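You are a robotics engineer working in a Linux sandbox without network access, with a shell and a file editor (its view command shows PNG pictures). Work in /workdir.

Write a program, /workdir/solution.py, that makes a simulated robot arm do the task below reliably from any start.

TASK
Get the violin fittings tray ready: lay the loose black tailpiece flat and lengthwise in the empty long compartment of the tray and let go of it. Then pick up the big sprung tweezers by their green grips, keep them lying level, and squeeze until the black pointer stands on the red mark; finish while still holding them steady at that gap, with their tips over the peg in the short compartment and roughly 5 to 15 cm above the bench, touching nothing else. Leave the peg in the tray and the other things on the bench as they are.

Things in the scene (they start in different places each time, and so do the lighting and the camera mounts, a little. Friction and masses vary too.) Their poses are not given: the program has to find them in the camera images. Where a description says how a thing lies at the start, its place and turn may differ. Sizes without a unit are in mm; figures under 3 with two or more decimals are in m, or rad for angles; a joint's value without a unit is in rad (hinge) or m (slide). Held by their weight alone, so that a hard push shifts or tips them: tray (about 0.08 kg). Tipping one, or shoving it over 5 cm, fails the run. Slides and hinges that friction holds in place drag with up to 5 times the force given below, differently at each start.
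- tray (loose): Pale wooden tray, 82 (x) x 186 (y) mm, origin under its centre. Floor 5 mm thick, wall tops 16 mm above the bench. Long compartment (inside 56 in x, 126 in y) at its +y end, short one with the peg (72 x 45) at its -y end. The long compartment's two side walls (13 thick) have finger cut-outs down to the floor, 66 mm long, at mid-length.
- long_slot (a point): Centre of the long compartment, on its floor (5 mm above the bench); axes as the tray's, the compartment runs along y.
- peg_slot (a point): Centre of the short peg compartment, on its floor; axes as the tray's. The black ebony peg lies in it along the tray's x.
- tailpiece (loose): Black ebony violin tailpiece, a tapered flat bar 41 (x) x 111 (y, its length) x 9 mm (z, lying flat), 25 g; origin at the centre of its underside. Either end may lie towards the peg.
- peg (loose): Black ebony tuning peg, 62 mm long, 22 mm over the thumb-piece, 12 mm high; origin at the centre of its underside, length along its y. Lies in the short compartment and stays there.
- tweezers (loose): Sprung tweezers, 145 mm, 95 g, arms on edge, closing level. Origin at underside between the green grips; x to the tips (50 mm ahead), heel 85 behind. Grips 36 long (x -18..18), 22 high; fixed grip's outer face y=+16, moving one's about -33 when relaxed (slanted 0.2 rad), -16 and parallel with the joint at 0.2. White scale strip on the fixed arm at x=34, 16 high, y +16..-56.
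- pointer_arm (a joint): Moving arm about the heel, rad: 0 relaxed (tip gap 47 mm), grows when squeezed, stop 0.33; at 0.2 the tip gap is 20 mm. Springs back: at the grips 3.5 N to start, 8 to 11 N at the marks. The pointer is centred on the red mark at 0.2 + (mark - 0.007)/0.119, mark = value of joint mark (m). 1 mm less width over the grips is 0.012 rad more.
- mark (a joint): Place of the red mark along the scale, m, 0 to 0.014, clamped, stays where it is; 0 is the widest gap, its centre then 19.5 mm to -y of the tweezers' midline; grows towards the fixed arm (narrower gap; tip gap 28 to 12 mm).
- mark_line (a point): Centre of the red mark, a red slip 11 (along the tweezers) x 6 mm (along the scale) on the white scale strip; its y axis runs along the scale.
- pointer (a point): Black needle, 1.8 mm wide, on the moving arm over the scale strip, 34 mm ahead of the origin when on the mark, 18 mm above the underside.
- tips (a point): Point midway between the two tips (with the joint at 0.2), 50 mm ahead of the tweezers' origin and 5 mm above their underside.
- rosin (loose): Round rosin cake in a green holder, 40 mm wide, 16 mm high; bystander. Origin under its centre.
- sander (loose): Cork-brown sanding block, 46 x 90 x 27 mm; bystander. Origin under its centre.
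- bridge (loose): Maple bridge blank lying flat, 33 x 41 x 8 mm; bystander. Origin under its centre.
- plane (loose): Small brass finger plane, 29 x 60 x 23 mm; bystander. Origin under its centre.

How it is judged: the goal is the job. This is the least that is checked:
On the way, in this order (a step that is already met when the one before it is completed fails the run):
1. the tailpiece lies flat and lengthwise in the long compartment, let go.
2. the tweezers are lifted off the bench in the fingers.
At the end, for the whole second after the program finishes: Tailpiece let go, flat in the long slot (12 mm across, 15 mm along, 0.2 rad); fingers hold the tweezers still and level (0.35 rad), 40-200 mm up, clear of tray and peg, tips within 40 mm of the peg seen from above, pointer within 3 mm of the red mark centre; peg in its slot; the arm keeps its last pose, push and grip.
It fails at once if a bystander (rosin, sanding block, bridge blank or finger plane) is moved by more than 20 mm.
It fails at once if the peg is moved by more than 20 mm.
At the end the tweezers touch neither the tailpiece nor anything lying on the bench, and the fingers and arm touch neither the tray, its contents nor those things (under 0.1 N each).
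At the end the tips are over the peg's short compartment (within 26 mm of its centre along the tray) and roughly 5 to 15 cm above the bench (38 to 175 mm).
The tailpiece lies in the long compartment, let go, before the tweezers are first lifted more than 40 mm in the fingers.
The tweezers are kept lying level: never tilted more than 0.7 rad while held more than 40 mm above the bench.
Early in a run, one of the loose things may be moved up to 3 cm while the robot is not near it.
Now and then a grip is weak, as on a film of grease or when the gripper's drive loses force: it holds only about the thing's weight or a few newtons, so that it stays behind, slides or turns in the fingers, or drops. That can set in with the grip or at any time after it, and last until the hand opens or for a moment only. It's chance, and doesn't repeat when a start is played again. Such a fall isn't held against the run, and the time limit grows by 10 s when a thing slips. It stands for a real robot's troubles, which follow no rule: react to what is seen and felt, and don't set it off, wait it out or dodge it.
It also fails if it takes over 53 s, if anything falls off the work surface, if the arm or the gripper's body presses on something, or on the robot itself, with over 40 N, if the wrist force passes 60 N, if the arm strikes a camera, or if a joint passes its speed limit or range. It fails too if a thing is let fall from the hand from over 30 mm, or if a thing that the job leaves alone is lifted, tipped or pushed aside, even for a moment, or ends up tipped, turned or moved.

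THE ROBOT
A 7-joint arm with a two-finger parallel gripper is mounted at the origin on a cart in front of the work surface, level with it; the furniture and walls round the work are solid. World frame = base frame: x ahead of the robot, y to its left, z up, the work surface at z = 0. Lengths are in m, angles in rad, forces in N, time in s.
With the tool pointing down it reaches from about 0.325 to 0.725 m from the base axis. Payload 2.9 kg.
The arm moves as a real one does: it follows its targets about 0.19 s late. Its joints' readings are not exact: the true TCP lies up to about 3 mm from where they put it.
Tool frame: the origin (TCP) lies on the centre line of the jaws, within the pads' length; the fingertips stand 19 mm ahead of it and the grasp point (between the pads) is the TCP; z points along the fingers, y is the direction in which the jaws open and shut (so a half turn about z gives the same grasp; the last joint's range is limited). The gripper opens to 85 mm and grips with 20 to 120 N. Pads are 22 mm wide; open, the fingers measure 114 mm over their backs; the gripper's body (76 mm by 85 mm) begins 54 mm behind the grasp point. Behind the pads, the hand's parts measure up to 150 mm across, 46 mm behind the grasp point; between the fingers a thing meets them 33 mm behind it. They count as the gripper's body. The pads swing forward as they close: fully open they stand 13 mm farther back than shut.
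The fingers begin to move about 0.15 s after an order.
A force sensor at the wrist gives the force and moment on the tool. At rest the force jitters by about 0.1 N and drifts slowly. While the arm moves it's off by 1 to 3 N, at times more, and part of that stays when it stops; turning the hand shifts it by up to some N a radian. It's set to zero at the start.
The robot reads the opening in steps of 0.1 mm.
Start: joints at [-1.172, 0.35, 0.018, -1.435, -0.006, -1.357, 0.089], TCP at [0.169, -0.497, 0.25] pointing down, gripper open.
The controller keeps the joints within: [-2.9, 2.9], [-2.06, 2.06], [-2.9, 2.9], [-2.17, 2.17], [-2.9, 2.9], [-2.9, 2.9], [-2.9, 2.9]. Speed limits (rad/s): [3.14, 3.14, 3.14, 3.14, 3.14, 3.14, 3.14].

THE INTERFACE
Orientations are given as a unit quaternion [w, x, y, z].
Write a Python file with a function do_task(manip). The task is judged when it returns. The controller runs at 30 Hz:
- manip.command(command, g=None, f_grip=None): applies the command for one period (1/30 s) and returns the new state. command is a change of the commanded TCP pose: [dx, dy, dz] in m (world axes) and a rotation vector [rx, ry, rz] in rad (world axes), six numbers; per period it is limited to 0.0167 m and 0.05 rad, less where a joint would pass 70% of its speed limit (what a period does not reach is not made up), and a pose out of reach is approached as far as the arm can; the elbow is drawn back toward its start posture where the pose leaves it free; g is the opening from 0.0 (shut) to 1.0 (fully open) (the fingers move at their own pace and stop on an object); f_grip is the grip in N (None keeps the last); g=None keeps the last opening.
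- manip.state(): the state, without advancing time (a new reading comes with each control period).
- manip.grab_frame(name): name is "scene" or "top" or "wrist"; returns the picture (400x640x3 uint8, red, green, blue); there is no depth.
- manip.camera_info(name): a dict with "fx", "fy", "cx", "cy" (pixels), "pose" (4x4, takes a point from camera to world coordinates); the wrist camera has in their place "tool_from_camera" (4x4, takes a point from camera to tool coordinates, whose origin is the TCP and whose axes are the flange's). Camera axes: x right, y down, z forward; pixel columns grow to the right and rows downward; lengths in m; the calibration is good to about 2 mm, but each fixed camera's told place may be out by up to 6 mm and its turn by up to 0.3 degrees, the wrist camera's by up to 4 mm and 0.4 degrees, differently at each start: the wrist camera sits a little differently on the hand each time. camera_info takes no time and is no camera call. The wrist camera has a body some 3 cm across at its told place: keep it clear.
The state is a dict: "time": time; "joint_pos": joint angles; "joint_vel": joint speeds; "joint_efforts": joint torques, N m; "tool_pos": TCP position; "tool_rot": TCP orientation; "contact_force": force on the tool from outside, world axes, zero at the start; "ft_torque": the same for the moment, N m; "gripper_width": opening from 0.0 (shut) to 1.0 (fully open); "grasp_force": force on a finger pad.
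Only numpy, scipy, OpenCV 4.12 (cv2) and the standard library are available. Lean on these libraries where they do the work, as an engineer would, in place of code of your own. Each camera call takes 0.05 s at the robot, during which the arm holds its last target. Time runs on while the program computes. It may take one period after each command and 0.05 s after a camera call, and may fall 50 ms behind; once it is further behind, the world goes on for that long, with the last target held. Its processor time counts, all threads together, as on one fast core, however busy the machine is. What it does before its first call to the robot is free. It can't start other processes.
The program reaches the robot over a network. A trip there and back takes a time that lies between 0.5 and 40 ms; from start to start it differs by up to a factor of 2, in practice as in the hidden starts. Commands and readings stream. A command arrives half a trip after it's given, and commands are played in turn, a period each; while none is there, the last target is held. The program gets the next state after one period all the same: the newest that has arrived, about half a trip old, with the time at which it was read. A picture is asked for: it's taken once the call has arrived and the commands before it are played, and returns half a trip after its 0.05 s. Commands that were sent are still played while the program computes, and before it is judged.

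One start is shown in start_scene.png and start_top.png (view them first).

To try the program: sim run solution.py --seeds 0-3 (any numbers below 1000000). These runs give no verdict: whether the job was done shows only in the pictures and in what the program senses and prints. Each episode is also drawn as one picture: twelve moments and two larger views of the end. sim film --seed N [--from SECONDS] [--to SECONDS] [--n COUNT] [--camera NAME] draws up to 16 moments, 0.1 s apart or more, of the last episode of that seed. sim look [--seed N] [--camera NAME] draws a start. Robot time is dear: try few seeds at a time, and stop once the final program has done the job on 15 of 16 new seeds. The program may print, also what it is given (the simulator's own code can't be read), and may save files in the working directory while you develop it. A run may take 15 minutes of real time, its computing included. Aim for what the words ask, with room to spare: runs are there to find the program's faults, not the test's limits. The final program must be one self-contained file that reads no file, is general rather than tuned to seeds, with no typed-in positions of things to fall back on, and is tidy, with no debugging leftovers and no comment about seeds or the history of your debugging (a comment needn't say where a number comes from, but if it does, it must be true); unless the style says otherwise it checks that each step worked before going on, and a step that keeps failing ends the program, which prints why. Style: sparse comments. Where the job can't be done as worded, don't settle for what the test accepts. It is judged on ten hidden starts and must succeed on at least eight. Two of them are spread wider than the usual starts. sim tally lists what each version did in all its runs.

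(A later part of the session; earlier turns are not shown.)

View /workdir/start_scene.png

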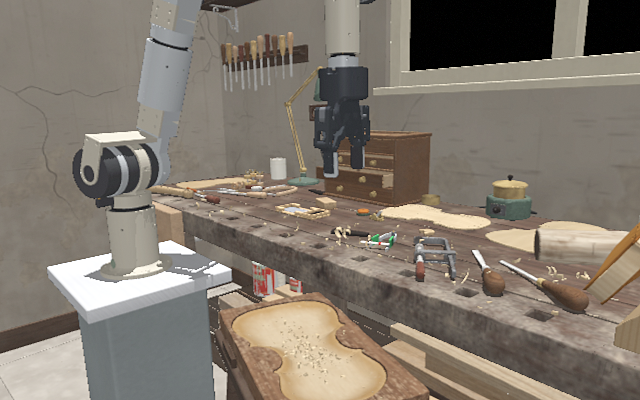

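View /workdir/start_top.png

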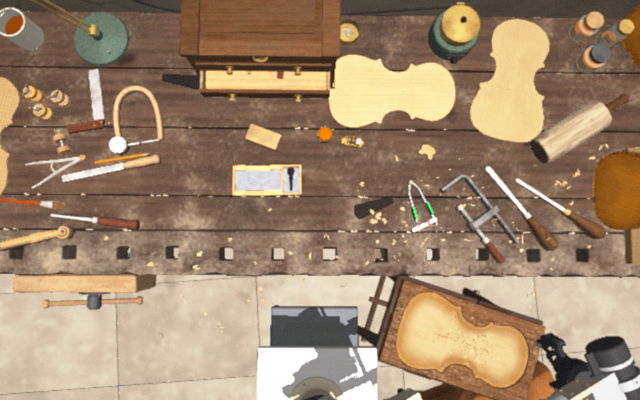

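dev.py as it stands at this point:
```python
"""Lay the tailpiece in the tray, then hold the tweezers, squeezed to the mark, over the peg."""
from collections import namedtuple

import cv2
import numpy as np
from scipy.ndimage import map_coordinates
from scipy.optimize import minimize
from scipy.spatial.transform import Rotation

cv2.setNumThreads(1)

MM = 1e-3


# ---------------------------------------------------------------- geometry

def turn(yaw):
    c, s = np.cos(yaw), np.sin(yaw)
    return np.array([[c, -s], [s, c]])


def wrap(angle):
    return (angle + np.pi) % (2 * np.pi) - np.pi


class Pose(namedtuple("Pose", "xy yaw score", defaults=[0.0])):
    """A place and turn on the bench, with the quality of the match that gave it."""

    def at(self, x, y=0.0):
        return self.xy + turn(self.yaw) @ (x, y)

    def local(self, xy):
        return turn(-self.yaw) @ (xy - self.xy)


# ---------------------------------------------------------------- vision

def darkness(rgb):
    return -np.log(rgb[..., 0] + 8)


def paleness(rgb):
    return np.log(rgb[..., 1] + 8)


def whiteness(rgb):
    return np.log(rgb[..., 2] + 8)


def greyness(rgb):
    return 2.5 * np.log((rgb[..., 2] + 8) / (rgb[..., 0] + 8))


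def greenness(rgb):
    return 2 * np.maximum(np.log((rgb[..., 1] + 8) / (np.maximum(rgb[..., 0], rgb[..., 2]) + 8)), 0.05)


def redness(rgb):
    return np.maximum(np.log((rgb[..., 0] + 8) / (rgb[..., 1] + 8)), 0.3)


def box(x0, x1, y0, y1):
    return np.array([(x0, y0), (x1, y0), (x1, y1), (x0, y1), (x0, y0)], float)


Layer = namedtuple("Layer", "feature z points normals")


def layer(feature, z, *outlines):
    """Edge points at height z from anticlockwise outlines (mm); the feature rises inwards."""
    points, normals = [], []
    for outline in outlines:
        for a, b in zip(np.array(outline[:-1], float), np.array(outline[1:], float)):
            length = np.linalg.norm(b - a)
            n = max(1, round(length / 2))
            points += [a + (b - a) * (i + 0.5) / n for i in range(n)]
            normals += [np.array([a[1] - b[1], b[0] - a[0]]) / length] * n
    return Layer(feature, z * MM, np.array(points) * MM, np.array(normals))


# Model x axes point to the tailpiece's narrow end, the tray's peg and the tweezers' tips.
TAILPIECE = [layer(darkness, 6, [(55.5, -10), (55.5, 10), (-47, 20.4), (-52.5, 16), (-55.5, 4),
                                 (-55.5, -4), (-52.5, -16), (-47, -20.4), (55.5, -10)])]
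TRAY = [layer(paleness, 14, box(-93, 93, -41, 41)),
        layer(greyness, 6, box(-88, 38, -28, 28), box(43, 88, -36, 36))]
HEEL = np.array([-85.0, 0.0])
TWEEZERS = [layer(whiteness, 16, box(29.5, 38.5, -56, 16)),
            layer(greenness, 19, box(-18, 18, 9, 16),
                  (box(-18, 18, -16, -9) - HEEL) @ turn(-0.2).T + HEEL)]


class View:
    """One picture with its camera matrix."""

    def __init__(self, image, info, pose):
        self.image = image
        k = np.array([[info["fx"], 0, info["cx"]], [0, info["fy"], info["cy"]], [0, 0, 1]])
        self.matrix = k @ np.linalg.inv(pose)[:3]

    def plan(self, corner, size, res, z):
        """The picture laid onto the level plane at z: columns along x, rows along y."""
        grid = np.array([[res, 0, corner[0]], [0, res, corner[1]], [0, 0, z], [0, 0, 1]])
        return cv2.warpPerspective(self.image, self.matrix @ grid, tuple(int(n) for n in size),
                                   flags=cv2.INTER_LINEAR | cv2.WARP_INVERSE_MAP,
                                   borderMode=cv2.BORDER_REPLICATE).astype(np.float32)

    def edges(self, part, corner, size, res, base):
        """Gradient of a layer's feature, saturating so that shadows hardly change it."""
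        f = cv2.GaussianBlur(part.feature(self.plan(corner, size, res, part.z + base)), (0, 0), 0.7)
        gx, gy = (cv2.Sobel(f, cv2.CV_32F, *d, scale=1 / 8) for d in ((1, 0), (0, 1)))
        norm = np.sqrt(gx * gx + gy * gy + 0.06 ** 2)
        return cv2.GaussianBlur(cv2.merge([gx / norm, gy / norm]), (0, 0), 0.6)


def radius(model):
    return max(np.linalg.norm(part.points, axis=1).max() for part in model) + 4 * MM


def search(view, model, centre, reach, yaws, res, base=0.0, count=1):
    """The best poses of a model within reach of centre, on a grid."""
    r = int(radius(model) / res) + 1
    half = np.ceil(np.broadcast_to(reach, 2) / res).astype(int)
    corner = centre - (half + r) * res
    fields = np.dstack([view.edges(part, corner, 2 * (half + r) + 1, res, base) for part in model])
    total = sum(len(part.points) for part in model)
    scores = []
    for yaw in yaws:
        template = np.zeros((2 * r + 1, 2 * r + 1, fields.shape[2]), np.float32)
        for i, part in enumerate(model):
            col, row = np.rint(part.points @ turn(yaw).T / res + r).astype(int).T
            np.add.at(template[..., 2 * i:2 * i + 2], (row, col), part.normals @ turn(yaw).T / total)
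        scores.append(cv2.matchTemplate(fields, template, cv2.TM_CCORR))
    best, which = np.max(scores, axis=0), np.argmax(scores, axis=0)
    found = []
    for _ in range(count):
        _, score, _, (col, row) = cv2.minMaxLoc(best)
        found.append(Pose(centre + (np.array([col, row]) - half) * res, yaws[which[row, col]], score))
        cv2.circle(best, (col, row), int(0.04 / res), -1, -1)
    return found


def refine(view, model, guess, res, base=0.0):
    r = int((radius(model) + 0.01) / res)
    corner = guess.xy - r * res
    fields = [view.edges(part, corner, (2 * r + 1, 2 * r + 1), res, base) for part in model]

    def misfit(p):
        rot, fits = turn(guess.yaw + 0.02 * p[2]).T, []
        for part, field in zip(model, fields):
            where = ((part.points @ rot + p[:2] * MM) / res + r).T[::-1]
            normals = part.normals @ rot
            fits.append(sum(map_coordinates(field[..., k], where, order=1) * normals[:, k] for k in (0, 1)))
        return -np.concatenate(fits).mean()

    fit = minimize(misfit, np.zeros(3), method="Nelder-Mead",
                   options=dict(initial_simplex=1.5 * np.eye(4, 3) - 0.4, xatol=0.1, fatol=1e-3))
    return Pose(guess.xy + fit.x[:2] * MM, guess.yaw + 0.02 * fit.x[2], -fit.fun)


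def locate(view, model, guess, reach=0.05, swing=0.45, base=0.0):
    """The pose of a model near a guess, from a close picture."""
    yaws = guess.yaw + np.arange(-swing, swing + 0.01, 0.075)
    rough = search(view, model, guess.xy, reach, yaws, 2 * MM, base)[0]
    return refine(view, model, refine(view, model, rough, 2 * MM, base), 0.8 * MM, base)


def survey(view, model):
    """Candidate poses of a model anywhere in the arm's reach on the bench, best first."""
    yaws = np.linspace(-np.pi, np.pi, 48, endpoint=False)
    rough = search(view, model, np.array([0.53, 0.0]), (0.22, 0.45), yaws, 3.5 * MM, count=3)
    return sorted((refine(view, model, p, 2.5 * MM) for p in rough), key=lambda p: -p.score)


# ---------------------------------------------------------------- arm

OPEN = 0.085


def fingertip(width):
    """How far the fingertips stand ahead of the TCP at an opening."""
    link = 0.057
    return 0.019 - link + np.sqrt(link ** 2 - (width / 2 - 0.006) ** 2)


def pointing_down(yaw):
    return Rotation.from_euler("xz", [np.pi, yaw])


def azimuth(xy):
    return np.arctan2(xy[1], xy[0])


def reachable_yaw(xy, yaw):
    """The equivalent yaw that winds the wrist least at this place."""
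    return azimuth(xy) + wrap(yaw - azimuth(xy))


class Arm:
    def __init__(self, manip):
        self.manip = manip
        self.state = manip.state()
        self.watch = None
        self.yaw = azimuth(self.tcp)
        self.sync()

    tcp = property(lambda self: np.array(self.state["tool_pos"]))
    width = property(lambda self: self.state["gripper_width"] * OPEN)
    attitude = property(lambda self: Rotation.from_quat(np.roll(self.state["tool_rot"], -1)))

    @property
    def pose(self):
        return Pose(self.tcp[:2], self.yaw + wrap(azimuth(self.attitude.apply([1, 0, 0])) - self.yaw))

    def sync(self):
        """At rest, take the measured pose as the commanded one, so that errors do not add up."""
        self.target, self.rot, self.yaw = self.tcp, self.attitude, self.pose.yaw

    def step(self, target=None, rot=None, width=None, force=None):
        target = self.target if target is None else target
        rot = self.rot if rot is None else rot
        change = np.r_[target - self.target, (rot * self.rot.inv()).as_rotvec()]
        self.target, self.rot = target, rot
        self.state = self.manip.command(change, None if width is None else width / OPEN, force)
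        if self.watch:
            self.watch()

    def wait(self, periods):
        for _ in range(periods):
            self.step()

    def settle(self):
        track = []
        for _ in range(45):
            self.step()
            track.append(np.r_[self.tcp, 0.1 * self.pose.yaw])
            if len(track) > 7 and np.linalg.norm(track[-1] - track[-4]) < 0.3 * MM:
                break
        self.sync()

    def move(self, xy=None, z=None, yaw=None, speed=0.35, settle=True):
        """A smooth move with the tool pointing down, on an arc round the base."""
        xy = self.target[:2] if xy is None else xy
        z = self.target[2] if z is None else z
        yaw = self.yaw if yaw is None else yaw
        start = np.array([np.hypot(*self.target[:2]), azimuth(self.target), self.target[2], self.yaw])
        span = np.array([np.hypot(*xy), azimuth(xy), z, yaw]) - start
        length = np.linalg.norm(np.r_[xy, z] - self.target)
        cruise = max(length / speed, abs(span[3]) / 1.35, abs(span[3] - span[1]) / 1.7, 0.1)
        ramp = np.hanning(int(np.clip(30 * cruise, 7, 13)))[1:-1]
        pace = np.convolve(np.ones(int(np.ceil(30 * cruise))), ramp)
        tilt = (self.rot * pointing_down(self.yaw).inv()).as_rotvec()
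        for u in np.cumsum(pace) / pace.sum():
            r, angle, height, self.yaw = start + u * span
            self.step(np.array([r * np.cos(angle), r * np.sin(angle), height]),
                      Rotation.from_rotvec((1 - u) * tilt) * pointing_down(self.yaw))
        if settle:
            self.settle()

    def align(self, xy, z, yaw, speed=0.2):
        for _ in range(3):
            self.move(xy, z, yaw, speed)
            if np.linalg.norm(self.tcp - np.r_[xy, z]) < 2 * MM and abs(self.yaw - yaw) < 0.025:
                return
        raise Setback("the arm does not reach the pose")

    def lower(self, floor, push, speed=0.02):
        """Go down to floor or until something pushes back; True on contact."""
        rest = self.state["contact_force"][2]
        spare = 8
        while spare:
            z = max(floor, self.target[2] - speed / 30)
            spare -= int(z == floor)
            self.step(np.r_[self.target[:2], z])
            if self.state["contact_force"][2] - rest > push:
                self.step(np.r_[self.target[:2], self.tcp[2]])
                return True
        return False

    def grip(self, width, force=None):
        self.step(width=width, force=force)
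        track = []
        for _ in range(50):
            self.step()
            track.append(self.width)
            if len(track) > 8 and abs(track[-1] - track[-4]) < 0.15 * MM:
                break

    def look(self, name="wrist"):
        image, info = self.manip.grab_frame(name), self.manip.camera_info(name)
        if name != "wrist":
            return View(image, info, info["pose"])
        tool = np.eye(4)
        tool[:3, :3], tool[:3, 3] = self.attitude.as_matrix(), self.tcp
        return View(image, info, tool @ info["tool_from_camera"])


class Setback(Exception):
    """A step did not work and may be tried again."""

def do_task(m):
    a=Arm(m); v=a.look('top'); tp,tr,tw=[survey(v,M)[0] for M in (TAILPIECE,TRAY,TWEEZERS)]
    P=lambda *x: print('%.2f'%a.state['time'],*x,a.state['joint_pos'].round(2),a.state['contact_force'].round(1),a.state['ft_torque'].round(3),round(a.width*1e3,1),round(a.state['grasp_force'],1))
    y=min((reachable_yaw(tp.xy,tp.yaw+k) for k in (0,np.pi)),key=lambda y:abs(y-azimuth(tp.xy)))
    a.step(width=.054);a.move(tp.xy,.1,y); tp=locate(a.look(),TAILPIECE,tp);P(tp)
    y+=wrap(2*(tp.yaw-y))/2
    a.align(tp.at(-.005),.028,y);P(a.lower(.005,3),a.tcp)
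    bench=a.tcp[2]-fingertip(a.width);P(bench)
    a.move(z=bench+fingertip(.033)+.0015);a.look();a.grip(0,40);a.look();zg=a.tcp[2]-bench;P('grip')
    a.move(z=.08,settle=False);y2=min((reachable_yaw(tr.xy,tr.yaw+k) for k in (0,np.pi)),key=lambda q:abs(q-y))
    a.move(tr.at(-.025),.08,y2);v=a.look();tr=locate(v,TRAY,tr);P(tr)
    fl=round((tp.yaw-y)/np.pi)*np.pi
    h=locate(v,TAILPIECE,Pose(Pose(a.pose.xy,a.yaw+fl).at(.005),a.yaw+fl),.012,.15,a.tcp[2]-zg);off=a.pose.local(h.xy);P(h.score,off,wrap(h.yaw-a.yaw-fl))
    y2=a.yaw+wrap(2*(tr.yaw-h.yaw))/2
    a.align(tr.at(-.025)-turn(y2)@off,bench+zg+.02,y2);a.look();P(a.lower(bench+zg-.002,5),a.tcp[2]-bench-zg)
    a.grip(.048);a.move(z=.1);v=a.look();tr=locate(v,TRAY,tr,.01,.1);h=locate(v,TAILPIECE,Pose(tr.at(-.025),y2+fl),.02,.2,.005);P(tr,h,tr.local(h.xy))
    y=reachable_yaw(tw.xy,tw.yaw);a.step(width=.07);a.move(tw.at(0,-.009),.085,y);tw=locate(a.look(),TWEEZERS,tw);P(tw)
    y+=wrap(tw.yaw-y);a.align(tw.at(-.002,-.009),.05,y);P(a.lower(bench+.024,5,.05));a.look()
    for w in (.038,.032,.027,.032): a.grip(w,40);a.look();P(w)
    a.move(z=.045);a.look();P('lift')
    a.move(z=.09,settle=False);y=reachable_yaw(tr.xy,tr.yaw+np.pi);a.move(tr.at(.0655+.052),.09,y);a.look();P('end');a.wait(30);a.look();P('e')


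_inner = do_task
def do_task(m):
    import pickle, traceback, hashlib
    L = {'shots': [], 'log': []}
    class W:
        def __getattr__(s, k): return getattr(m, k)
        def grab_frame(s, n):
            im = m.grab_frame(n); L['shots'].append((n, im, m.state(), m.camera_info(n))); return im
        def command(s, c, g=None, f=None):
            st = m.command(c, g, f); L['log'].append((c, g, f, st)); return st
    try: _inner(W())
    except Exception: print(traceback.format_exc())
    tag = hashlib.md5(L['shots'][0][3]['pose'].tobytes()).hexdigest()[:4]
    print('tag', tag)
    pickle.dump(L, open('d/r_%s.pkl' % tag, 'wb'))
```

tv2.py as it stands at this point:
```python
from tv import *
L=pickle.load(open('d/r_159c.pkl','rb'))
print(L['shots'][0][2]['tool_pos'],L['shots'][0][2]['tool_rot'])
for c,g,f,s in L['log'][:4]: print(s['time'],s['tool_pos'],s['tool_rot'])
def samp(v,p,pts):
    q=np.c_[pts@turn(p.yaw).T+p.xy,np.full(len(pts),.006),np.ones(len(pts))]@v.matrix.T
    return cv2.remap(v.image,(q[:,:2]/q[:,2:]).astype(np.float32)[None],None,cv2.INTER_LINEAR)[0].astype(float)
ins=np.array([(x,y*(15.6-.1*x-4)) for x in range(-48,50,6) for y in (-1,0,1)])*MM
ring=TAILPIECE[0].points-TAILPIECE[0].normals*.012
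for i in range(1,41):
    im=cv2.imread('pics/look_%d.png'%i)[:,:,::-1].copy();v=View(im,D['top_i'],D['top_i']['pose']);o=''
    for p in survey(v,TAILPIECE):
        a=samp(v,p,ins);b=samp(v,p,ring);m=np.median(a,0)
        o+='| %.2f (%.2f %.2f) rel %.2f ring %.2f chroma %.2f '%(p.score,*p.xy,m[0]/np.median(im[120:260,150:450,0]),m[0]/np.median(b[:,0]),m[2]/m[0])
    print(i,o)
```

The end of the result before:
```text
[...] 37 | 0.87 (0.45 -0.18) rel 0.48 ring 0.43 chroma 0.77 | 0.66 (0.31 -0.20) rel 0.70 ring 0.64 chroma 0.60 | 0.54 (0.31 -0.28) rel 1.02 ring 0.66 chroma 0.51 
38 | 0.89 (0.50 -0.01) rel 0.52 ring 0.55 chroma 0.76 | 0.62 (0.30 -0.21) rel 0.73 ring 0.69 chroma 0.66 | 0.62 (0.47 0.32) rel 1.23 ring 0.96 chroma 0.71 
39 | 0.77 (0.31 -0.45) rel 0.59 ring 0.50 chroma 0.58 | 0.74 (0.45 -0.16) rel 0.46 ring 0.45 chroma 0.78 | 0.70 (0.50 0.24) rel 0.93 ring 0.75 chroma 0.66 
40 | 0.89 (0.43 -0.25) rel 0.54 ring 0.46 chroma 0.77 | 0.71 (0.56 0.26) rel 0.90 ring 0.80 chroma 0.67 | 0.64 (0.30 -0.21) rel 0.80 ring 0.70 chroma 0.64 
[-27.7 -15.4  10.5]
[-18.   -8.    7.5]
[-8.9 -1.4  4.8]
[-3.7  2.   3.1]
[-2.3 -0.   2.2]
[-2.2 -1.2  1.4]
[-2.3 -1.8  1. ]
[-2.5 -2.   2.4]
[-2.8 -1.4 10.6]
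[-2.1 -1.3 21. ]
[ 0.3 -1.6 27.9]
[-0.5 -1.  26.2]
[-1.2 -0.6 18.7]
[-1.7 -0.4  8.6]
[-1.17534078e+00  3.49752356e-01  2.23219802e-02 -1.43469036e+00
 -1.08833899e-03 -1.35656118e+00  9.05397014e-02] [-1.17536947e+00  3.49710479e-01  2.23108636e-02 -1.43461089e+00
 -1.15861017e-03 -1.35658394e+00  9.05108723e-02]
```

```bash
cd /workdir; cat > solution.py <<'E'
"""Lay the tailpiece in the tray, then hold the tweezers, squeezed to the mark, over the peg."""
from collections import namedtuple

import cv2
import numpy as np
from scipy.ndimage import gaussian_filter1d, map_coordinates
from scipy.optimize import minimize
from scipy.spatial.transform import Rotation

cv2.setNumThreads(1)

MM = 1e-3


class Setback(Exception):
    """A step did not work and may be tried again."""


# ---------------------------------------------------------------- geometry

def turn(yaw):
    c, s = np.cos(yaw), np.sin(yaw)
    return np.array([[c, -s], [s, c]])


def wrap(angle, period=2 * np.pi):
    return (angle + period / 2) % period - period / 2


def azimuth(xy):
    return np.arctan2(xy[1], xy[0])


class Pose(namedtuple("Pose", "xy yaw score", defaults=[0.0])):
    """A level place and turn, with the quality of the match that gave it."""

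    def world(self, points):
        return self.xy + np.asarray(points) @ turn(self.yaw).T

    def local(self, points):
        return (points - self.xy) @ turn(self.yaw)


# ---------------------------------------------------------------- models

def darkness(rgb):
    return -np.log(rgb[..., 0] + 8)


def paleness(rgb):
    return np.log(rgb[..., 1] + 8)


def whiteness(rgb):
    return np.log(rgb[..., 2] + 8)


def greyness(rgb):
    return 2.5 * np.log((rgb[..., 2] + 8) / (rgb[..., 0] + 8))


def greenness(rgb):
    return 2 * np.maximum(np.log((rgb[..., 1] + 8) / (np.maximum(rgb[..., 0], rgb[..., 2]) + 8)), 0.05)


def is_red(rgb):
    return rgb[..., 0] > 1.7 * rgb[..., 1:].max(axis=-1) + 15


def box(x0, x1, y0, y1):
    return np.array([(x0, y0), (x1, y0), (x1, y1), (x0, y1)], float)


Layer = namedtuple("Layer", "feature z points normals")
Thing = namedtuple("Thing", "name layers min_score either_way")


def layer(feature, z, *outlines):
    """Edge points at height z from anticlockwise outlines (mm); the feature rises inwards."""
    points, normals = [], []
    for outline in outlines:
        for a, b in zip(np.array(outline, float), np.roll(outline, -1, axis=0)):
            length = np.linalg.norm(b - a)
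            n = max(1, round(length / 2))
            points += [a + (b - a) * (i + 0.5) / n for i in range(n)]
            normals += [np.array([a[1] - b[1], b[0] - a[0]]) / length] * n
    return Layer(feature, z * MM, np.array(points) * MM, np.array(normals))


# Model x axes point to the tailpiece's narrow end, the tray's peg and the tweezers' tips.
TAILPIECE = Thing("tailpiece", [
    layer(darkness, 6, [(55.5, -10), (55.5, 10), (-47, 20.4), (-52.5, 16), (-55.5, 4),
                        (-55.5, -4), (-52.5, -16), (-47, -20.4)])], 0.5, True)
TRAY = Thing("tray", [
    layer(paleness, 14, box(-93, 93, -41, 41)),
    layer(greyness, 6, box(-88, 38, -28, 28), box(43, 88, -36, 36))], 0.35, True)
SCALE = Thing("scale", [layer(whiteness, 16, box(29.5, 38.5, -56, 16))], 0.4, False)
TWEEZERS = Thing("tweezers", SCALE.layers + [
    layer(greenness, 19, box(-18, 18, 9, 16),
          Pose(np.array([-85, 0]), -0.2).world(box(67, 103, -16, -9)))], 0.55, False)

LONG_SLOT = np.array([-0.025, 0.0])
LONG_SLOT_HALF = np.array([0.063, 0.028])
PEG_SLOT = np.array([0.0655, 0.0])
TRAY_FLOOR = 0.005
TAILPIECE_GRASP = np.array([-0.005, 0.0])
TWEEZERS_GRASP = np.array([-0.005, -0.009])
TIPS = np.array([0.05, 0.0])
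SCALE_X, SCALE_Z = 0.034, 0.0165
POINTER_PER_WIDTH = 1.4


# ---------------------------------------------------------------- vision

class View:
    """One picture with its camera matrix."""

    def __init__(self, image, info, pose):
        self.image = image
        k = np.array([[info["fx"], 0, info["cx"]], [0, info["fy"], info["cy"]], [0, 0, 1]])
        self.matrix = k @ np.linalg.inv(pose)[:3]

    def colours(self, points, z):
        flat = points.reshape(-1, 2)
        pixels = np.c_[flat, np.full(len(flat), z), np.ones(len(flat))] @ self.matrix.T
        where = (pixels[:, :2] / pixels[:, 2:]).astype(np.float32)[None]
        rgb = cv2.remap(self.image, where, None, cv2.INTER_LINEAR, borderMode=cv2.BORDER_REPLICATE)
        return rgb.reshape(*points.shape[:-1], 3).astype(float)

    def edges(self, part, corner, size, res, base):
        """Gradient of a layer's feature in its own plane, saturating so that shadows hardly change it."""
        grid = np.array([[res, 0, corner[0]], [0, res, corner[1]], [0, 0, part.z + base], [0, 0, 1]])
        plan = cv2.warpPerspective(self.image, self.matrix @ grid, tuple(int(n) for n in size),
                                   flags=cv2.INTER_LINEAR | cv2.WARP_INVERSE_MAP,
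                                   borderMode=cv2.BORDER_REPLICATE)
        f = cv2.GaussianBlur(part.feature(plan.astype(np.float32)), (0, 0), 0.7)
        gx, gy = (cv2.Sobel(f, cv2.CV_32F, *d, scale=1 / 8) for d in ((1, 0), (0, 1)))
        norm = np.sqrt(gx * gx + gy * gy + 0.06 ** 2)
        return cv2.GaussianBlur(cv2.merge([gx / norm, gy / norm]), (0, 0), 0.6)


def lattice(xs, ys):
    return np.stack(np.meshgrid(xs, ys, indexing="ij"), axis=-1)


def radius(thing):
    return max(np.linalg.norm(part.points, axis=1).max() for part in thing.layers) + 4 * MM


def search(view, thing, centre, reach, yaws, res, base=0.0, count=1):
    """The best poses on a grid within reach of centre."""
    r = int(radius(thing) / res) + 1
    half = np.ceil(np.broadcast_to(reach, 2) / res).astype(int)
    corner = centre - (half + r) * res
    fields = np.dstack([view.edges(part, corner, 2 * (half + r) + 1, res, base) for part in thing.layers])
    total = sum(len(part.points) for part in thing.layers)
    scores = []
    for yaw in yaws:
        template = np.zeros((2 * r + 1, 2 * r + 1, fields.shape[2]), np.float32)
        for i, part in enumerate(thing.layers):
            col, row = np.rint(part.points @ turn(yaw).T / res + r).astype(int).T
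            np.add.at(template[..., 2 * i:2 * i + 2], (row, col), part.normals @ turn(yaw).T / total)
        scores.append(cv2.matchTemplate(fields, template, cv2.TM_CCORR))
    best, which = np.max(scores, axis=0), np.argmax(scores, axis=0)
    found = []
    for _ in range(count):
        _, score, _, (col, row) = cv2.minMaxLoc(best)
        found.append(Pose(centre + (np.array([col, row]) - half) * res, yaws[which[row, col]], score))
        cv2.circle(best, (col, row), int(0.04 / res), -1, -1)
    return found


def refine(view, thing, guess, res, base=0.0):
    r = int((radius(thing) + 0.01) / res)
    fields = [view.edges(part, guess.xy - r * res, (2 * r + 1,) * 2, res, base) for part in thing.layers]

    def misfit(p):
        rot, fits = turn(guess.yaw + 0.02 * p[2]).T, []
        for part, field in zip(thing.layers, fields):
            where = ((part.points @ rot + p[:2] * MM) / res + r).T[::-1]
            normals = part.normals @ rot
            fits.append(sum(map_coordinates(field[..., k], where, order=1) * normals[:, k] for k in (0, 1)))
        return -np.concatenate(fits).mean()

    fit = minimize(misfit, np.zeros(3), method="Nelder-Mead",
                   options=dict(initial_simplex=1.5 * np.eye(4, 3) - 0.4, xatol=0.1, fatol=1e-3))
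    return Pose(guess.xy + fit.x[:2] * MM, guess.yaw + 0.02 * fit.x[2], -fit.fun)


def weigh_colour(view, thing, pose, base=0.0):
    """Mark down a tailpiece outline that is not dark and grey inside, as shadows and gaps are not."""
    if thing is not TAILPIECE:
        return pose
    rim = thing.layers[0]
    inside, around = (np.median(view.colours(pose.world(rim.points + d * rim.normals), rim.z + base), axis=0) + 1
                      for d in (0.007, -0.012))
    penalty = max(0, inside[0] / around[0] - 0.65) + 1.5 * max(0, 0.68 - inside[2] / inside[0])
    return pose._replace(score=pose.score - penalty)


def locate(view, thing, guess, reach=0.05, swing=0.45, base=0.0):
    """The pose of a thing near a guess, from a close picture."""
    yaws = guess.yaw + np.arange(-swing, swing + 0.01, 0.075)
    if thing is TAILPIECE:
        yaws = np.r_[yaws, yaws + np.pi]
    pose = search(view, thing, guess.xy, reach, yaws, 2 * MM, base)[0]
    for res in (2 * MM, 0.8 * MM):
        pose = refine(view, thing, pose, res, base)
    return pose


def survey(view, thing, centre=(0.55, 0.0), reach=(0.2, 0.45)):
    """Likely poses of a thing at any turn, best first; by default all over the bench within the arm's reach."""
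    yaws = np.linspace(-np.pi, np.pi, 48, endpoint=False)
    rough = search(view, thing, np.array(centre), reach, yaws, 3.5 * MM, count=5)
    poses = [weigh_colour(view, thing, refine(view, thing, p, 2.5 * MM)) for p in rough]
    return sorted((p for p in poses if p.score > thing.min_score and np.hypot(*p.xy) < 0.76),
                  key=lambda p: -p.score)


def read_scale(view, tweezers, base):
    """Places of the mark and the pointer along the scale, from its front edge where there are no ticks."""
    ys = np.arange(-0.034, 0.004, 0.2 * MM)
    band = view.colours(tweezers.world(lattice(SCALE_X + np.array([1.5, 2, 2.5, 3]) * MM, ys)),
                        base + SCALE_Z).mean(axis=0)
    red = ys[is_red(band)]
    if len(red) < 8 or np.ptp(red) > 8 * MM:
        raise Setback("the red mark is not seen")
    level = gaussian_filter1d(band[:, 0], 2.5)
    seen = level.min() < 0.5 * np.median(level)
    return (red[0] + red[-1]) / 2, ys[level.argmin()] if seen else None


def width_for(mark):
    """Width over the grips that puts the pointer at this place on the scale."""
    return 0.032 - (mark + 0.0125) / POINTER_PER_WIDTH


# ---------------------------------------------------------------- arm

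OPEN = 0.085
START = np.array([0.169, -0.497, 0.25])


def fingertip(width):
    """How far the fingertips stand ahead of the TCP at an opening."""
    link = 0.057
    return 0.019 - link + np.sqrt(link ** 2 - (width / 2 - 0.006) ** 2)


def pointing_down(yaw):
    return Rotation.from_euler("xz", [np.pi, yaw])


def unwound(xy, yaw):
    """The equivalent yaw that winds the wrist least at this place."""
    return azimuth(xy) + wrap(yaw - azimuth(xy))


def tool_matrix(state):
    tool = np.eye(4)
    tool[:3, :3] = Rotation.from_quat(np.roll(state["tool_rot"], -1)).as_matrix()
    tool[:3, 3] = state["tool_pos"]
    return tool


class Arm:
    """Keeps track of the commanded pose and moves the tool, pointing down."""

    def __init__(self, manip):
        self.manip = manip
        self.state = manip.state()
        self.target = START
        self.yaw = azimuth(tool_matrix(self.state)[:, 0])
        self.rot = pointing_down(self.yaw)
        self.held_width = None
        self.doubts = 0

    @property
    def tcp(self):
        return np.array(self.state["tool_pos"])

    @property
    def width(self):
        return self.state["gripper_width"] * OPEN

    @property
    def pose(self):
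        return Pose(self.tcp[:2], self.yaw + wrap(azimuth(tool_matrix(self.state)[:, 0]) - self.yaw))

    def step(self, target=None, rot=None, width=None, force=None):
        target = self.target if target is None else target
        rot = self.rot if rot is None else rot
        change = np.r_[target - self.target, (rot * self.rot.inv()).as_rotvec()]
        self.target, self.rot = target, rot
        self.state = self.manip.command(change, None if width is None else width / OPEN, force)
        if self.held_width is not None:
            loose = abs(self.width - self.held_width) > 4 * MM or self.state["grasp_force"] < 2
            self.doubts = self.doubts + 1 if loose else 0
            if self.doubts >= 3:
                self.held_width = None
                raise Setback("the grip gave way")

    def hold(self):
        """From now on, notice when the grip changes."""
        self.held_width, self.doubts = self.width, 0

    def wait(self, periods):
        for _ in range(periods):
            self.step()

    def settle(self, creep=0.012):
        track = []
        for _ in range(45):
            self.step()
            track.append(np.r_[self.tcp, 0.1 * self.pose.yaw])
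            if len(track) > 6 and np.linalg.norm(track[-1] - track[-4]) < creep * 0.1:
                break
        # Where a joint limit has cut commands short, carry on from the pose that was reached.
        if np.linalg.norm(self.tcp - self.target) > 0.01 or abs(self.pose.yaw - self.yaw) > 0.04:
            self.resume()

    def resume(self):
        self.target, self.yaw = self.tcp, self.pose.yaw
        self.rot = Rotation.from_matrix(tool_matrix(self.state)[:3, :3])

    def move(self, xy=None, z=None, yaw=None, speed=0.35):
        """A smooth move on an arc round the base; the arm is still following when it returns."""
        xy = self.target[:2] if xy is None else xy
        z = self.target[2] if z is None else z
        yaw = self.yaw if yaw is None else yaw
        start = np.array([np.hypot(*self.target[:2]), azimuth(self.target), self.target[2], self.yaw])
        span = np.array([np.hypot(*xy), azimuth(xy), z, yaw]) - start
        length = np.linalg.norm(np.r_[xy, z] - self.target)
        cruise = max(length / speed, abs(span[3]) / 1.45, abs(span[3] - span[1]) / 1.8, 0.1)
        ramp = np.hanning(int(np.clip(30 * cruise, 7, 13)))[1:-1]
        pace = np.convolve(np.ones(int(np.ceil(30 * cruise))), ramp)
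        tilt = (self.rot * pointing_down(self.yaw).inv()).as_rotvec()
        for u in np.cumsum(pace) / pace.sum():
            r, angle, height, self.yaw = start + u * span
            self.step(np.array([r * np.cos(angle), r * np.sin(angle), height]),
                      Rotation.from_rotvec((1 - u) * tilt) * pointing_down(self.yaw))

    def align(self, xy, z, yaw, speed=0.2):
        for _ in range(3):
            self.move(xy, z, yaw, speed)
            self.wait(4)
            for _ in range(24):
                self.step()
                if (np.linalg.norm(self.tcp[:2] - xy) < 2.5 * MM and abs(self.tcp[2] - z) < 5 * MM
                        and abs(self.pose.yaw - yaw) < 0.025):
                    return
            self.resume()
        raise Setback("the arm does not reach the pose")

    def lower(self, floor, push, slow_from):
        """Go down to floor or until something pushes back; True on contact."""
        rest = self.state["contact_force"][2]
        spare = 8
        while spare:
            z = max(floor, self.target[2] - (0.05 if self.target[2] > slow_from else 0.02) / 30)
            spare -= int(z == floor)
            self.step(np.r_[self.target[:2], z])
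            if self.state["contact_force"][2] - rest > push:
                self.step(np.r_[self.target[:2], self.tcp[2]])
                return True
        return False

    def grip(self, width, force=None, rise=0.0):
        self.held_width = None
        self.step(self.target + (0, 0, rise), width=width, force=force)
        track = []
        for _ in range(50):
            self.step()
            track.append(self.width)
            if len(track) > 8 and abs(track[-1] - track[-4]) < 0.15 * MM:
                break

    def look(self, name="wrist"):
        before = tool_matrix(self.state)
        image, info = self.manip.grab_frame(name), self.manip.camera_info(name)
        self.state = self.manip.state()
        if name != "wrist":
            return View(image, info, info["pose"])
        return View(image, info, (before + tool_matrix(self.state)) / 2 @ info["tool_from_camera"])

    def look_in_hand(self):
        """A wrist picture in a frame that rides with the hand: origin at the TCP, z up."""
        info = self.manip.camera_info("wrist")
        return View(self.manip.grab_frame("wrist"), info, np.diag([1, -1, -1, 1]) @ info["tool_from_camera"])


# ---------------------------------------------------------------- the job

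HOVER = 0.105
CARRY = 0.09
ATTEMPTS = 4

Grasp = namedtuple("Grasp", "xy z yaw")
Hold = namedtuple("Hold", "pose grips_x")


class Job:
    def __init__(self, manip):
        self.arm = Arm(manip)
        self.bench = 0.0
        self.grasp = None
        view = self.arm.look("top")
        self.places = {thing.name: next(iter(survey(view, thing)), None) for thing in (TAILPIECE, TRAY, TWEEZERS)}

    def say(self, text):
        print(f"{self.arm.state['time']:5.1f} s  {text}")

    def attempt(self, step, thing):
        for _ in range(ATTEMPTS):
            try:
                step()
                return True
            except Setback as trouble:
                self.say(f"{thing.name}: {trouble}")
                self.recover(thing)
        self.say(f"giving up: the step with the {thing.name} keeps failing")
        return False

    def recover(self, thing):
        """Put back what is still in the fingers, and note where to look for it."""
        arm, grasp = self.arm, self.grasp
        arm.held_width = self.grasp = None
        if grasp is not None:
            lost_at = arm.pose
            arm.settle()
            if arm.width > 0.012 and arm.state["grasp_force"] > 1:
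                if np.linalg.norm(arm.target[:2] - grasp.xy) > 0.01:
                    arm.move(z=CARRY)
                    arm.move(grasp.xy, CARRY, grasp.yaw)
                arm.move(z=min(arm.target[2], grasp.z + 0.025), speed=0.15)
                arm.settle()
                arm.lower(grasp.z, 8, grasp.z + 0.005)
            else:
                was = self.places[thing.name]
                self.places[thing.name] = Pose(lost_at.xy, was.yaw + lost_at.yaw - grasp.yaw)
            arm.grip(0.07 if thing is TWEEZERS else 0.05)
        arm.move(z=HOVER)

    def guesses(self, thing):
        """Where the thing was last seen, then what the wrist sees round there, then the view from above."""
        arm = self.arm
        if self.places[thing.name] is not None:
            yield self.places[thing.name]
            arm.move(z=0.2)
            arm.settle()
            yield from survey(arm.look(), thing, arm.tcp[:2], 0.15)[:1]
        side = -1.0 if azimuth(arm.target) < 0.3 else 1.0
        arm.move(z=0.15)
        arm.move(turn(side) @ (0.42, 0), 0.25, side + np.clip(arm.yaw - side, -2, 2))
        arm.settle()
        yield from survey(arm.look("top"), thing)[:2]

    def facing(self, thing, pose):
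        """Hand yaw along the thing; where either end will do, the one that needs the least turning."""
        if not thing.either_way:
            return unwound(pose.xy, pose.yaw)
        yaws = [unwound(pose.xy, pose.yaw + flip) for flip in (0, np.pi)]
        return min(yaws, key=lambda y: abs(y - self.arm.yaw) + 10 * max(0, abs(y - azimuth(pose.xy)) - 2.3))

    def find(self, thing, stand_back):
        """Hover over a thing and measure its pose with the wrist camera."""
        arm = self.arm
        for guess in self.guesses(thing):
            for _ in range(3):
                yaw = self.facing(thing, guess)
                arm.move(guess.xy - turn(yaw) @ (stand_back, 0), HOVER, yaw)
                arm.settle()
                view = arm.look()
                pose = locate(view, thing, guess)
                if weigh_colour(view, thing, pose).score < thing.min_score:
                    break
                if np.linalg.norm(pose.xy - guess.xy) < 0.022 and abs(wrap(pose.yaw - guess.yaw, np.pi)) < 0.25:
                    self.places[thing.name] = pose
                    self.say(f"{thing.name} at {pose.xy.round(3)}, turned {wrap(pose.yaw):.2f}, match {pose.score:.2f}")
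                    return pose, view
                guess = pose
        raise Setback(f"the {thing.name} is not found")

    def pick_tailpiece(self):
        """Returns the TCP's height above the tailpiece's underside."""
        arm = self.arm
        arm.step(width=0.054)
        pose, _ = self.find(TAILPIECE, 0.02)
        xy, yaw = pose.world(TAILPIECE_GRASP), arm.yaw + wrap(pose.yaw - arm.yaw, np.pi)
        tray = self.places[TRAY.name]
        on_tray = tray is not None and (abs(tray.local(xy)) < (0.11, 0.06)).all()
        reach = fingertip(arm.width)
        arm.align(xy, reach + (0.03 if on_tray else 0.018), yaw)
        if not arm.lower(reach - 0.008, 3, reach + (0.02 if on_tray else 0.007)):
            raise Setback("the bench is not felt")
        ground = arm.tcp[2] - reach
        if not on_tray:
            if ground > 0.006:
                raise Setback("a finger landed on something")
            self.bench = ground
        height = fingertip(0.032) + 0.0015
        self.grasp = Grasp(xy, ground + height, yaw)
        arm.grip(0.0, 40, rise=self.grasp.z - arm.target[2])
        if not 0.025 < arm.width < 0.039 or arm.state["grasp_force"] < 15:
            raise Setback(f"poor grip, {arm.width / MM:.0f} mm and {arm.state['grasp_force']:.0f} N")
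        arm.hold()
        arm.move(z=0.07, speed=0.2)
        return height

    def place_tailpiece(self):
        arm = self.arm
        height = self.pick_tailpiece()
        picked = self.places[TAILPIECE.name]
        hand = Pose(self.grasp.xy, self.grasp.yaw)
        expected = Pose(hand.local(picked.xy), picked.yaw - hand.yaw)
        seated = self.bench + TRAY_FLOOR + height
        for _ in range(2):
            tray, _ = self.find(TRAY, 0.04)
            held = locate(arm.look_in_hand(), TAILPIECE, expected, 0.015, 0.15, -height)
            self.say(f"in the hand at {(held.xy / MM).round(1)} mm, turned {wrap(held.yaw, np.pi):.2f}, match {held.score:.2f}")
            if held.score < 0.35:
                held = expected
            yaw = arm.yaw + wrap(tray.yaw - held.yaw - arm.yaw, np.pi)
            arm.align(tray.world(LONG_SLOT) - turn(yaw) @ held.xy, seated + 0.02, yaw)
            arm.lower(seated - 0.005, 6, seated + 0.006)
            if arm.tcp[2] < seated + 0.006:
                break
            self.say(f"stopped {(arm.tcp[2] - seated) / MM:.0f} mm above the tray's floor")
            arm.move(z=0.07, speed=0.2)
        else:
            raise Setback("it does not go into the compartment")
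        arm.grip(arm.width + 0.015)
        self.grasp = None
        self.check_tailpiece(tray)

    def check_tailpiece(self, tray):
        arm = self.arm
        arm.move(z=0.055, speed=0.2)
        arm.step(width=0.07)
        arm.move(tray.xy - turn(arm.yaw) @ (0.025, 0), HOVER)
        arm.settle(0.02)
        view = arm.look()
        tray = self.places[TRAY.name] = locate(view, TRAY, tray, 0.015, 0.15)
        slot = Pose(tray.world(LONG_SLOT), tray.yaw)
        piece = self.places[TAILPIECE.name] = locate(view, TAILPIECE, slot, 0.03, 0.3, TRAY_FLOOR)
        outline = slot.local(piece.world(TAILPIECE.layers[0].points))
        if piece.score < TAILPIECE.min_score or (abs(outline) > LONG_SLOT_HALF + 2.5 * MM).any():
            raise Setback("it does not lie in the compartment")
        self.say(f"tailpiece laid in, {(slot.local(piece.xy) / MM).round(1)} mm off centre, match {piece.score:.2f}, tray {tray.score:.2f}")

    def see_hold(self, view, base, guess):
        """Where the scale and the green grips are in the hand."""
        pose = locate(view, SCALE, guess, 0.012, 0.15, base)
        points = lattice(np.arange(-0.035, 0.035, 0.5 * MM), np.arange(-0.022, 0.022, 0.5 * MM))
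        green = points[greenness(view.colours(points, base + 0.019)) > 0.5]
        if pose.score < SCALE.min_score or len(green) < 200:
            raise Setback("they are not seen in the hand")
        return Hold(pose, green[:, 0].mean())

    def check_hold(self, base, first):
        """Make sure that the tweezers sit as they did on the bench; returns their pose and the pointer's error."""
        view = self.arm.look_in_hand()
        now = self.see_hold(view, base, first.pose)
        shift = max(abs(now.pose.xy[0] - first.pose.xy[0]), abs(now.grips_x - first.grips_x))
        if shift > 3 * MM:
            raise Setback(f"they shifted {shift / MM:.1f} mm in the fingers")
        mark, pointer = read_scale(view, now.pose, base)
        if pointer is None:
            raise Setback("the pointer is not seen")
        self.say(f"shift {shift / MM:.1f} mm, pointer {(pointer - mark) / MM:+.1f} mm, match {now.pose.score:.2f}, "
                 f"grip {self.arm.width / MM:.1f} mm {self.arm.state['grasp_force']:.1f} N")
        return now.pose, pointer - mark

    def squeeze_to_mark(self, width, base, first, tolerance):
        for _ in range(4):
            pose, error = self.check_hold(base, first)
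            if abs(error) < tolerance:
                return width, pose
            width += np.clip(error / POINTER_PER_WIDTH, -0.004, 0.004)
            self.arm.grip(width)
            self.arm.hold()
        raise Setback("the pointer does not come to the mark")

    def present_tweezers(self):
        arm = self.arm
        arm.step(width=0.07)
        pose, view = self.find(TWEEZERS, 0.01)
        width = width_for(read_scale(view, pose, self.bench)[0])
        xy, yaw = pose.world(TWEEZERS_GRASP), arm.yaw + wrap(pose.yaw - arm.yaw)
        height = fingertip(0.032) + 0.004
        arm.align(xy, self.bench + 0.046, yaw)
        if arm.lower(self.bench + height - 0.002, 4, 0.0) and arm.tcp[2] > self.bench + height + 0.004:
            raise Setback("a finger landed on something")
        self.grasp = Grasp(xy, self.bench + height, yaw)
        arm.grip(width, 40, rise=0.002)
        if abs(arm.width - width) > 2.5 * MM or arm.state["grasp_force"] < 4:
            raise Setback(f"poor grip, {arm.width / MM:.0f} mm and {arm.state['grasp_force']:.0f} N")
        arm.hold()
        first = self.see_hold(arm.look_in_hand(), -height, Pose(np.array([-TWEEZERS_GRASP[0], 0.0]), 0.0))

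        # A first look while they are still low, before they are carried anywhere.
        arm.move(z=self.grasp.z + 0.022, speed=0.1)
        arm.wait(6)
        width, held = self.squeeze_to_mark(width, -height, first, 0.8 * MM)

        # Coming from beyond the tray's end keeps the tweezers' weight over the bare bench.
        tray = self.places[TRAY.name]
        yaw = unwound(tray.xy, tray.yaw + np.pi)
        arm.move(z=self.bench + CARRY, speed=0.2)
        arm.move(tray.world(PEG_SLOT) - turn(yaw) @ held.world(TIPS), yaw=yaw, speed=0.3)
        for _ in range(3):
            arm.settle(0.006)
            seen = locate(arm.look(), TRAY, tray, 0.02, 0.15)
            tray = seen if seen.score > TRAY.min_score else tray
            miss = tray.world(PEG_SLOT) - arm.pose.world(held.world(TIPS))
            if np.linalg.norm(miss) < 0.008:
                break
            arm.move(arm.target[:2] + miss, self.bench + CARRY, speed=0.1)
        else:
            raise Setback("the tips do not come over the peg")
        self.squeeze_to_mark(width, -height, first, 1.2 * MM)
        arm.wait(3)
        self.say(f"done: tips {np.linalg.norm(miss) / MM:.0f} mm from over the compartment's centre, tray {seen.score:.2f}")


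def do_task(manip):
    job = Job(manip)
    if job.attempt(job.place_tailpiece, TAILPIECE):
        job.attempt(job.present_tweezers, TWEEZERS)
E
cat > run.sh <<'E'
cat solution.py rec.py > dev.py; sim run dev.py --seeds $1
E
python3 - <<'E'
import pickle
from solution import *
D=pickle.load(open('d/q0.pkl','rb'))
for i in range(1,41):
    im=cv2.imread('pics/look_%d.png'%i)[:,:,::-1].copy();v=View(im,D['top_i'],D['top_i']['pose'])
    print(i,[(round(p.score,2),*p.xy.round(2).tolist()) for p in survey(v,TAILPIECE)][:2])
E
sh run.sh 1-4
```

```text
1 [(np.float64(0.91), 0.62, 0.0), (np.float64(0.59), 0.48, -0.41)]
2 [(np.float64(0.8), 0.51, -0.13), (np.float64(0.6), 0.48, 0.45)]
3 [(np.float64(0.91), 0.46, -0.15), (np.float64(0.62), 0.33, -0.21)]
4 [(np.float64(0.85), 0.53, 0.01), (np.float64(0.53), 0.44, -0.42)]
5 [(np.float64(0.88), 0.43, -0.15), (np.float64(0.63), 0.46, -0.41)]
6 [(np.float64(0.91), 0.44, -0.1), (np.float64(0.58), 0.46, -0.12)]
7 [(np.float64(0.93), 0.47, -0.04), (np.float64(0.6), 0.35, -0.18)]
8 [(np.float64(0.89), 0.49, -0.18), (np.float64(0.51), 0.46, -0.41)]
9 [(np.float64(0.84), 0.45, -0.19), (np.float64(0.63), 0.45, -0.43)]
10 [(np.float64(0.85), 0.59, 0.12), (np.float64(0.58), 0.43, 0.2)]
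11 [(np.float64(0.9), 0.63, -0.07), (np.float64(0.65), 0.63, -0.09)]
12 [(np.float64(0.9), 0.58, 0.01), (np.float64(0.59), 0.44, -0.4)]
13 [(np.float64(0.86), 0.61, 0.02), (np.float64(0.61), 0.34, -0.21)]
14 [(np.float64(0.89), 0.58, 0.06), (np.float64(0.72), 0.35, 0.02)]
15 [(np.float64(0.88), 0.61, -0.07), (np.float64(0.61), 0.46, -0.43)]
16 [(np.float64(0.89), 0.51, -0.02), (np.float64(0.63), 0.46, -0.42)]
17 [(np.float64(0.76), 0.57, -0.13), (np.float64(0.57), 0.33, -0.21)]
18 [(np.float64(0.9), 0.44, -0.06)]
19 [(np.float64(0.91), 0.48, -0.06), (np.float64(0.66), 0.36, 0.32)]
20 [(np.float64(0.78), 0.44, -0.17), (np.float64(0.7), 0.38, -0.05)]
21 [(np.float64(0.86), 0.64, -0.18), (np.float64(0.61), 0.43, -0.4)]
22 [(np.float64(0.81), 0.5, -0.11), (np.float64(0.53), 0.43, -0.41)]
23 [(np.float64(0.85), 0.6, 0.0), (np.float64(0.56), 0.5, 0.26)]
24 [(np.float64(0.71), 0.5, -0.18), (np.float64(0.6), 0.35, 0.43)]
25 [(np.float64(0.79), 0.53, -0.22), (np.float64(0.61), 0.46, -0.4)]
26 [(np.float64(0.88), 0.55, -0.02), (np.float64(0.56), 0.41, -0.44)]
27 [(np.float64(0.89), 0.52, -0.07), (np.float64(0.62), 0.46, -0.39)]
28 [(np.float64(0.91), 0.56, -0.05), (np.float64(0.63), 0.46, -0.4)]
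29 [(np.float64(0.87), 0.46, -0.02), (np.float64(0.5), 0.44, -0.42)]
30 [(np.float64(0.78), 0.6, -0.19), (np.float64(0.68), 0.46, -0.42)]
31 [(np.float64(0.9), 0.59, -0.07), (np.float64(0.66), 0.46, -0.4)]
32 [(np.float64(0.87), 0.58, -0.11), (np.float64(0.61), 0.45, -0.4)]
33 [(np.float64(0.91), 0.47, 0.03), (np.float64(0.64), 0.46, 0.25)]
34 [(np.float64(0.81), 0.56, -0.14), (np.float64(0.61), 0.34, -0.2)]
35 [(np.float64(0.72), 0.56, -0.15)]
36 [(np.float64(0.89), 0.44, -0.06), (np.float64(0.6), 0.44, -0.43)]
37 [(np.float64(0.86), 0.45, -0.18)]
38 [(np.float64(0.89), 0.5, -0.01)]
39 [(np.float64(0.74), 0.45, -0.16), (np.float64(0.59), 0.5, 0.24)]
40 [(np.float64(0.9), 0.43, -0.25), (np.float64(0.61), 0.42, -0.28)]
seed 1: ran (38.44 s, 0.96 s of it while the program computed)
  peaks (forces smoothed over 0.04 s; joint_speed as a share of its limit): {'wrist_N': 23.46, 'joint_speed': 0.55}
  printed:
      4.2 s  tailpiece at [ 0.589 -0.022], turned 0.16, match 0.89
      8.7 s  tray at [0.618 0.312], turned -1.29, match 0.49
      8.7 s  in the hand at [5.3 2. ] mm, turned -0.03, match 0.53
     11.8 s  tailpiece laid in, [-0.3  2.4] mm off centre, match 0.92, tray 0.66
     14.1 s  tweezers at [ 0.53  -0.197], turned -1.80, match 0.83
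     16.8 s  tweezers: the red mark is not seen
     19.9 s  tweezers at [ 0.533 -0.198], turned -1.77, match 0.82
     22.7 s  tweezers: the red mark is not seen
     26.0 s  tweezers at [ 0.537 -0.198], turned -1.73, match 0.83
     28.7 s  tweezers: the red mark is not seen
     31.9 s  tweezers at [ 0.54  -0.199], turned -1.69, match 0.81
     34.6 s  tweezers: the red mark is not seen
     37.1 s  giving up: the step with the tweezers keeps failing
    tag 2ab0
seed 2: ran (22.89 s, 0.97 s of it while the program computed)
  peaks (forces smoothed over 0.04 s; joint_speed as a share of its limit): {'wrist_N': 24.18, 'joint_speed': 0.53}
  printed:
      3.4 s  tailpiece at [ 0.479 -0.135], turned 2.17, match 0.87
      8.1 s  tray at [0.506 0.338], turned -1.82, match 0.46
      8.1 s  in the hand at [-5.5 -0.2] mm, turned -0.02, match 0.56
     11.2 s  tailpiece laid in, [1.6 2.7] mm off centre, match 0.94, tray 0.67
     15.5 s  tweezers at [0.541 0.03 ], turned 1.32, match 0.84
     18.2 s  shift 0.2 mm, pointer +2.8 mm, match 0.88, grip 30.5 mm 12.0 N
     18.6 s  shift 0.2 mm, pointer -0.5 mm, match 0.87, grip 32.3 mm 11.1 N
     21.4 s  shift 0.3 mm, pointer -0.4 mm, match 0.81, grip 32.3 mm 11.1 N
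     21.6 s  done: tips 3 mm from over the compartment's centre, tray 0.40
    tag c260
seed 3: ran (21.1 s, 1.06 s of it while the program computed)
  peaks (forces smoothed over 0.04 s; joint_speed as a share of its limit): {'wrist_N': 25.03, 'joint_speed': 0.54}
  printed:
      3.5 s  tailpiece at [ 0.428 -0.158], turned 2.68, match 0.89
      7.9 s  tray at [0.504 0.233], turned -1.51, match 0.47
      7.9 s  in the hand at [-5.6  0.1] mm, turned -0.01, match 0.66
     11.1 s  tailpiece laid in, [0.4 1.3] mm off centre, match 0.96, tray 0.73
     13.2 s  tweezers at [0.568 0.03 ], turned 0.03, match 0.85
     15.8 s  shift 0.3 mm, pointer +3.4 mm, match 0.84, grip 30.7 mm 11.2 N
     16.2 s  shift 0.2 mm, pointer -0.5 mm, match 0.85, grip 33.0 mm 10.4 N
     19.6 s  shift 0.3 mm, pointer -0.5 mm, match 0.81, grip 33.0 mm 10.4 N
     19.8 s  done: tips 5 mm from over the compartment's centre, tray 0.42
    tag e1b0
seed 4: ran (21.1 s, 1.0 s of it while the program computed)
  peaks (forces smoothed over 0.04 s; joint_speed as a share of its limit): {'wrist_N': 28.94, 'joint_speed': 0.37}
  printed:
      3.7 s  tailpiece at [ 0.536 -0.011], turned 1.58, match 0.73
      7.7 s  tray at [0.623 0.153], turned -1.82, match 0.38
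      7.7 s  in the hand at [-5.7  0.5] mm, turned -0.03, match 0.54
     10.8 s  tailpiece laid in, [-1.2  2.4] mm off centre, match 0.89, tray 0.55
     12.7 s  tweezers at [ 0.511 -0.179], turned -1.34, match 0.86
     12.7 s  tweezers: the red mark is not seen
     13.5 s  tweezers at [ 0.511 -0.179], turned -1.34, match 0.85
     16.2 s  shift 0.1 mm, pointer -0.3 mm, match 0.84, grip 29.0 mm 11.0 N
     19.6 s  shift 0.2 mm, pointer -0.2 mm, match 0.87, grip 29.0 mm 11.0 N
     19.8 s  done: tips 3 mm from over the compartment's centre, tray 0.40
    tag 3d21
seed 1 drawn, picture: /workdir/pics/film_7_1.png
seed 2 drawn, picture: /workdir/pics/film_7_2.png
seed 3 drawn, picture: /workdir/pics/film_7_3.png
seed 4 drawn, picture: /workdir/pics/film_7_4.png
4 run
```

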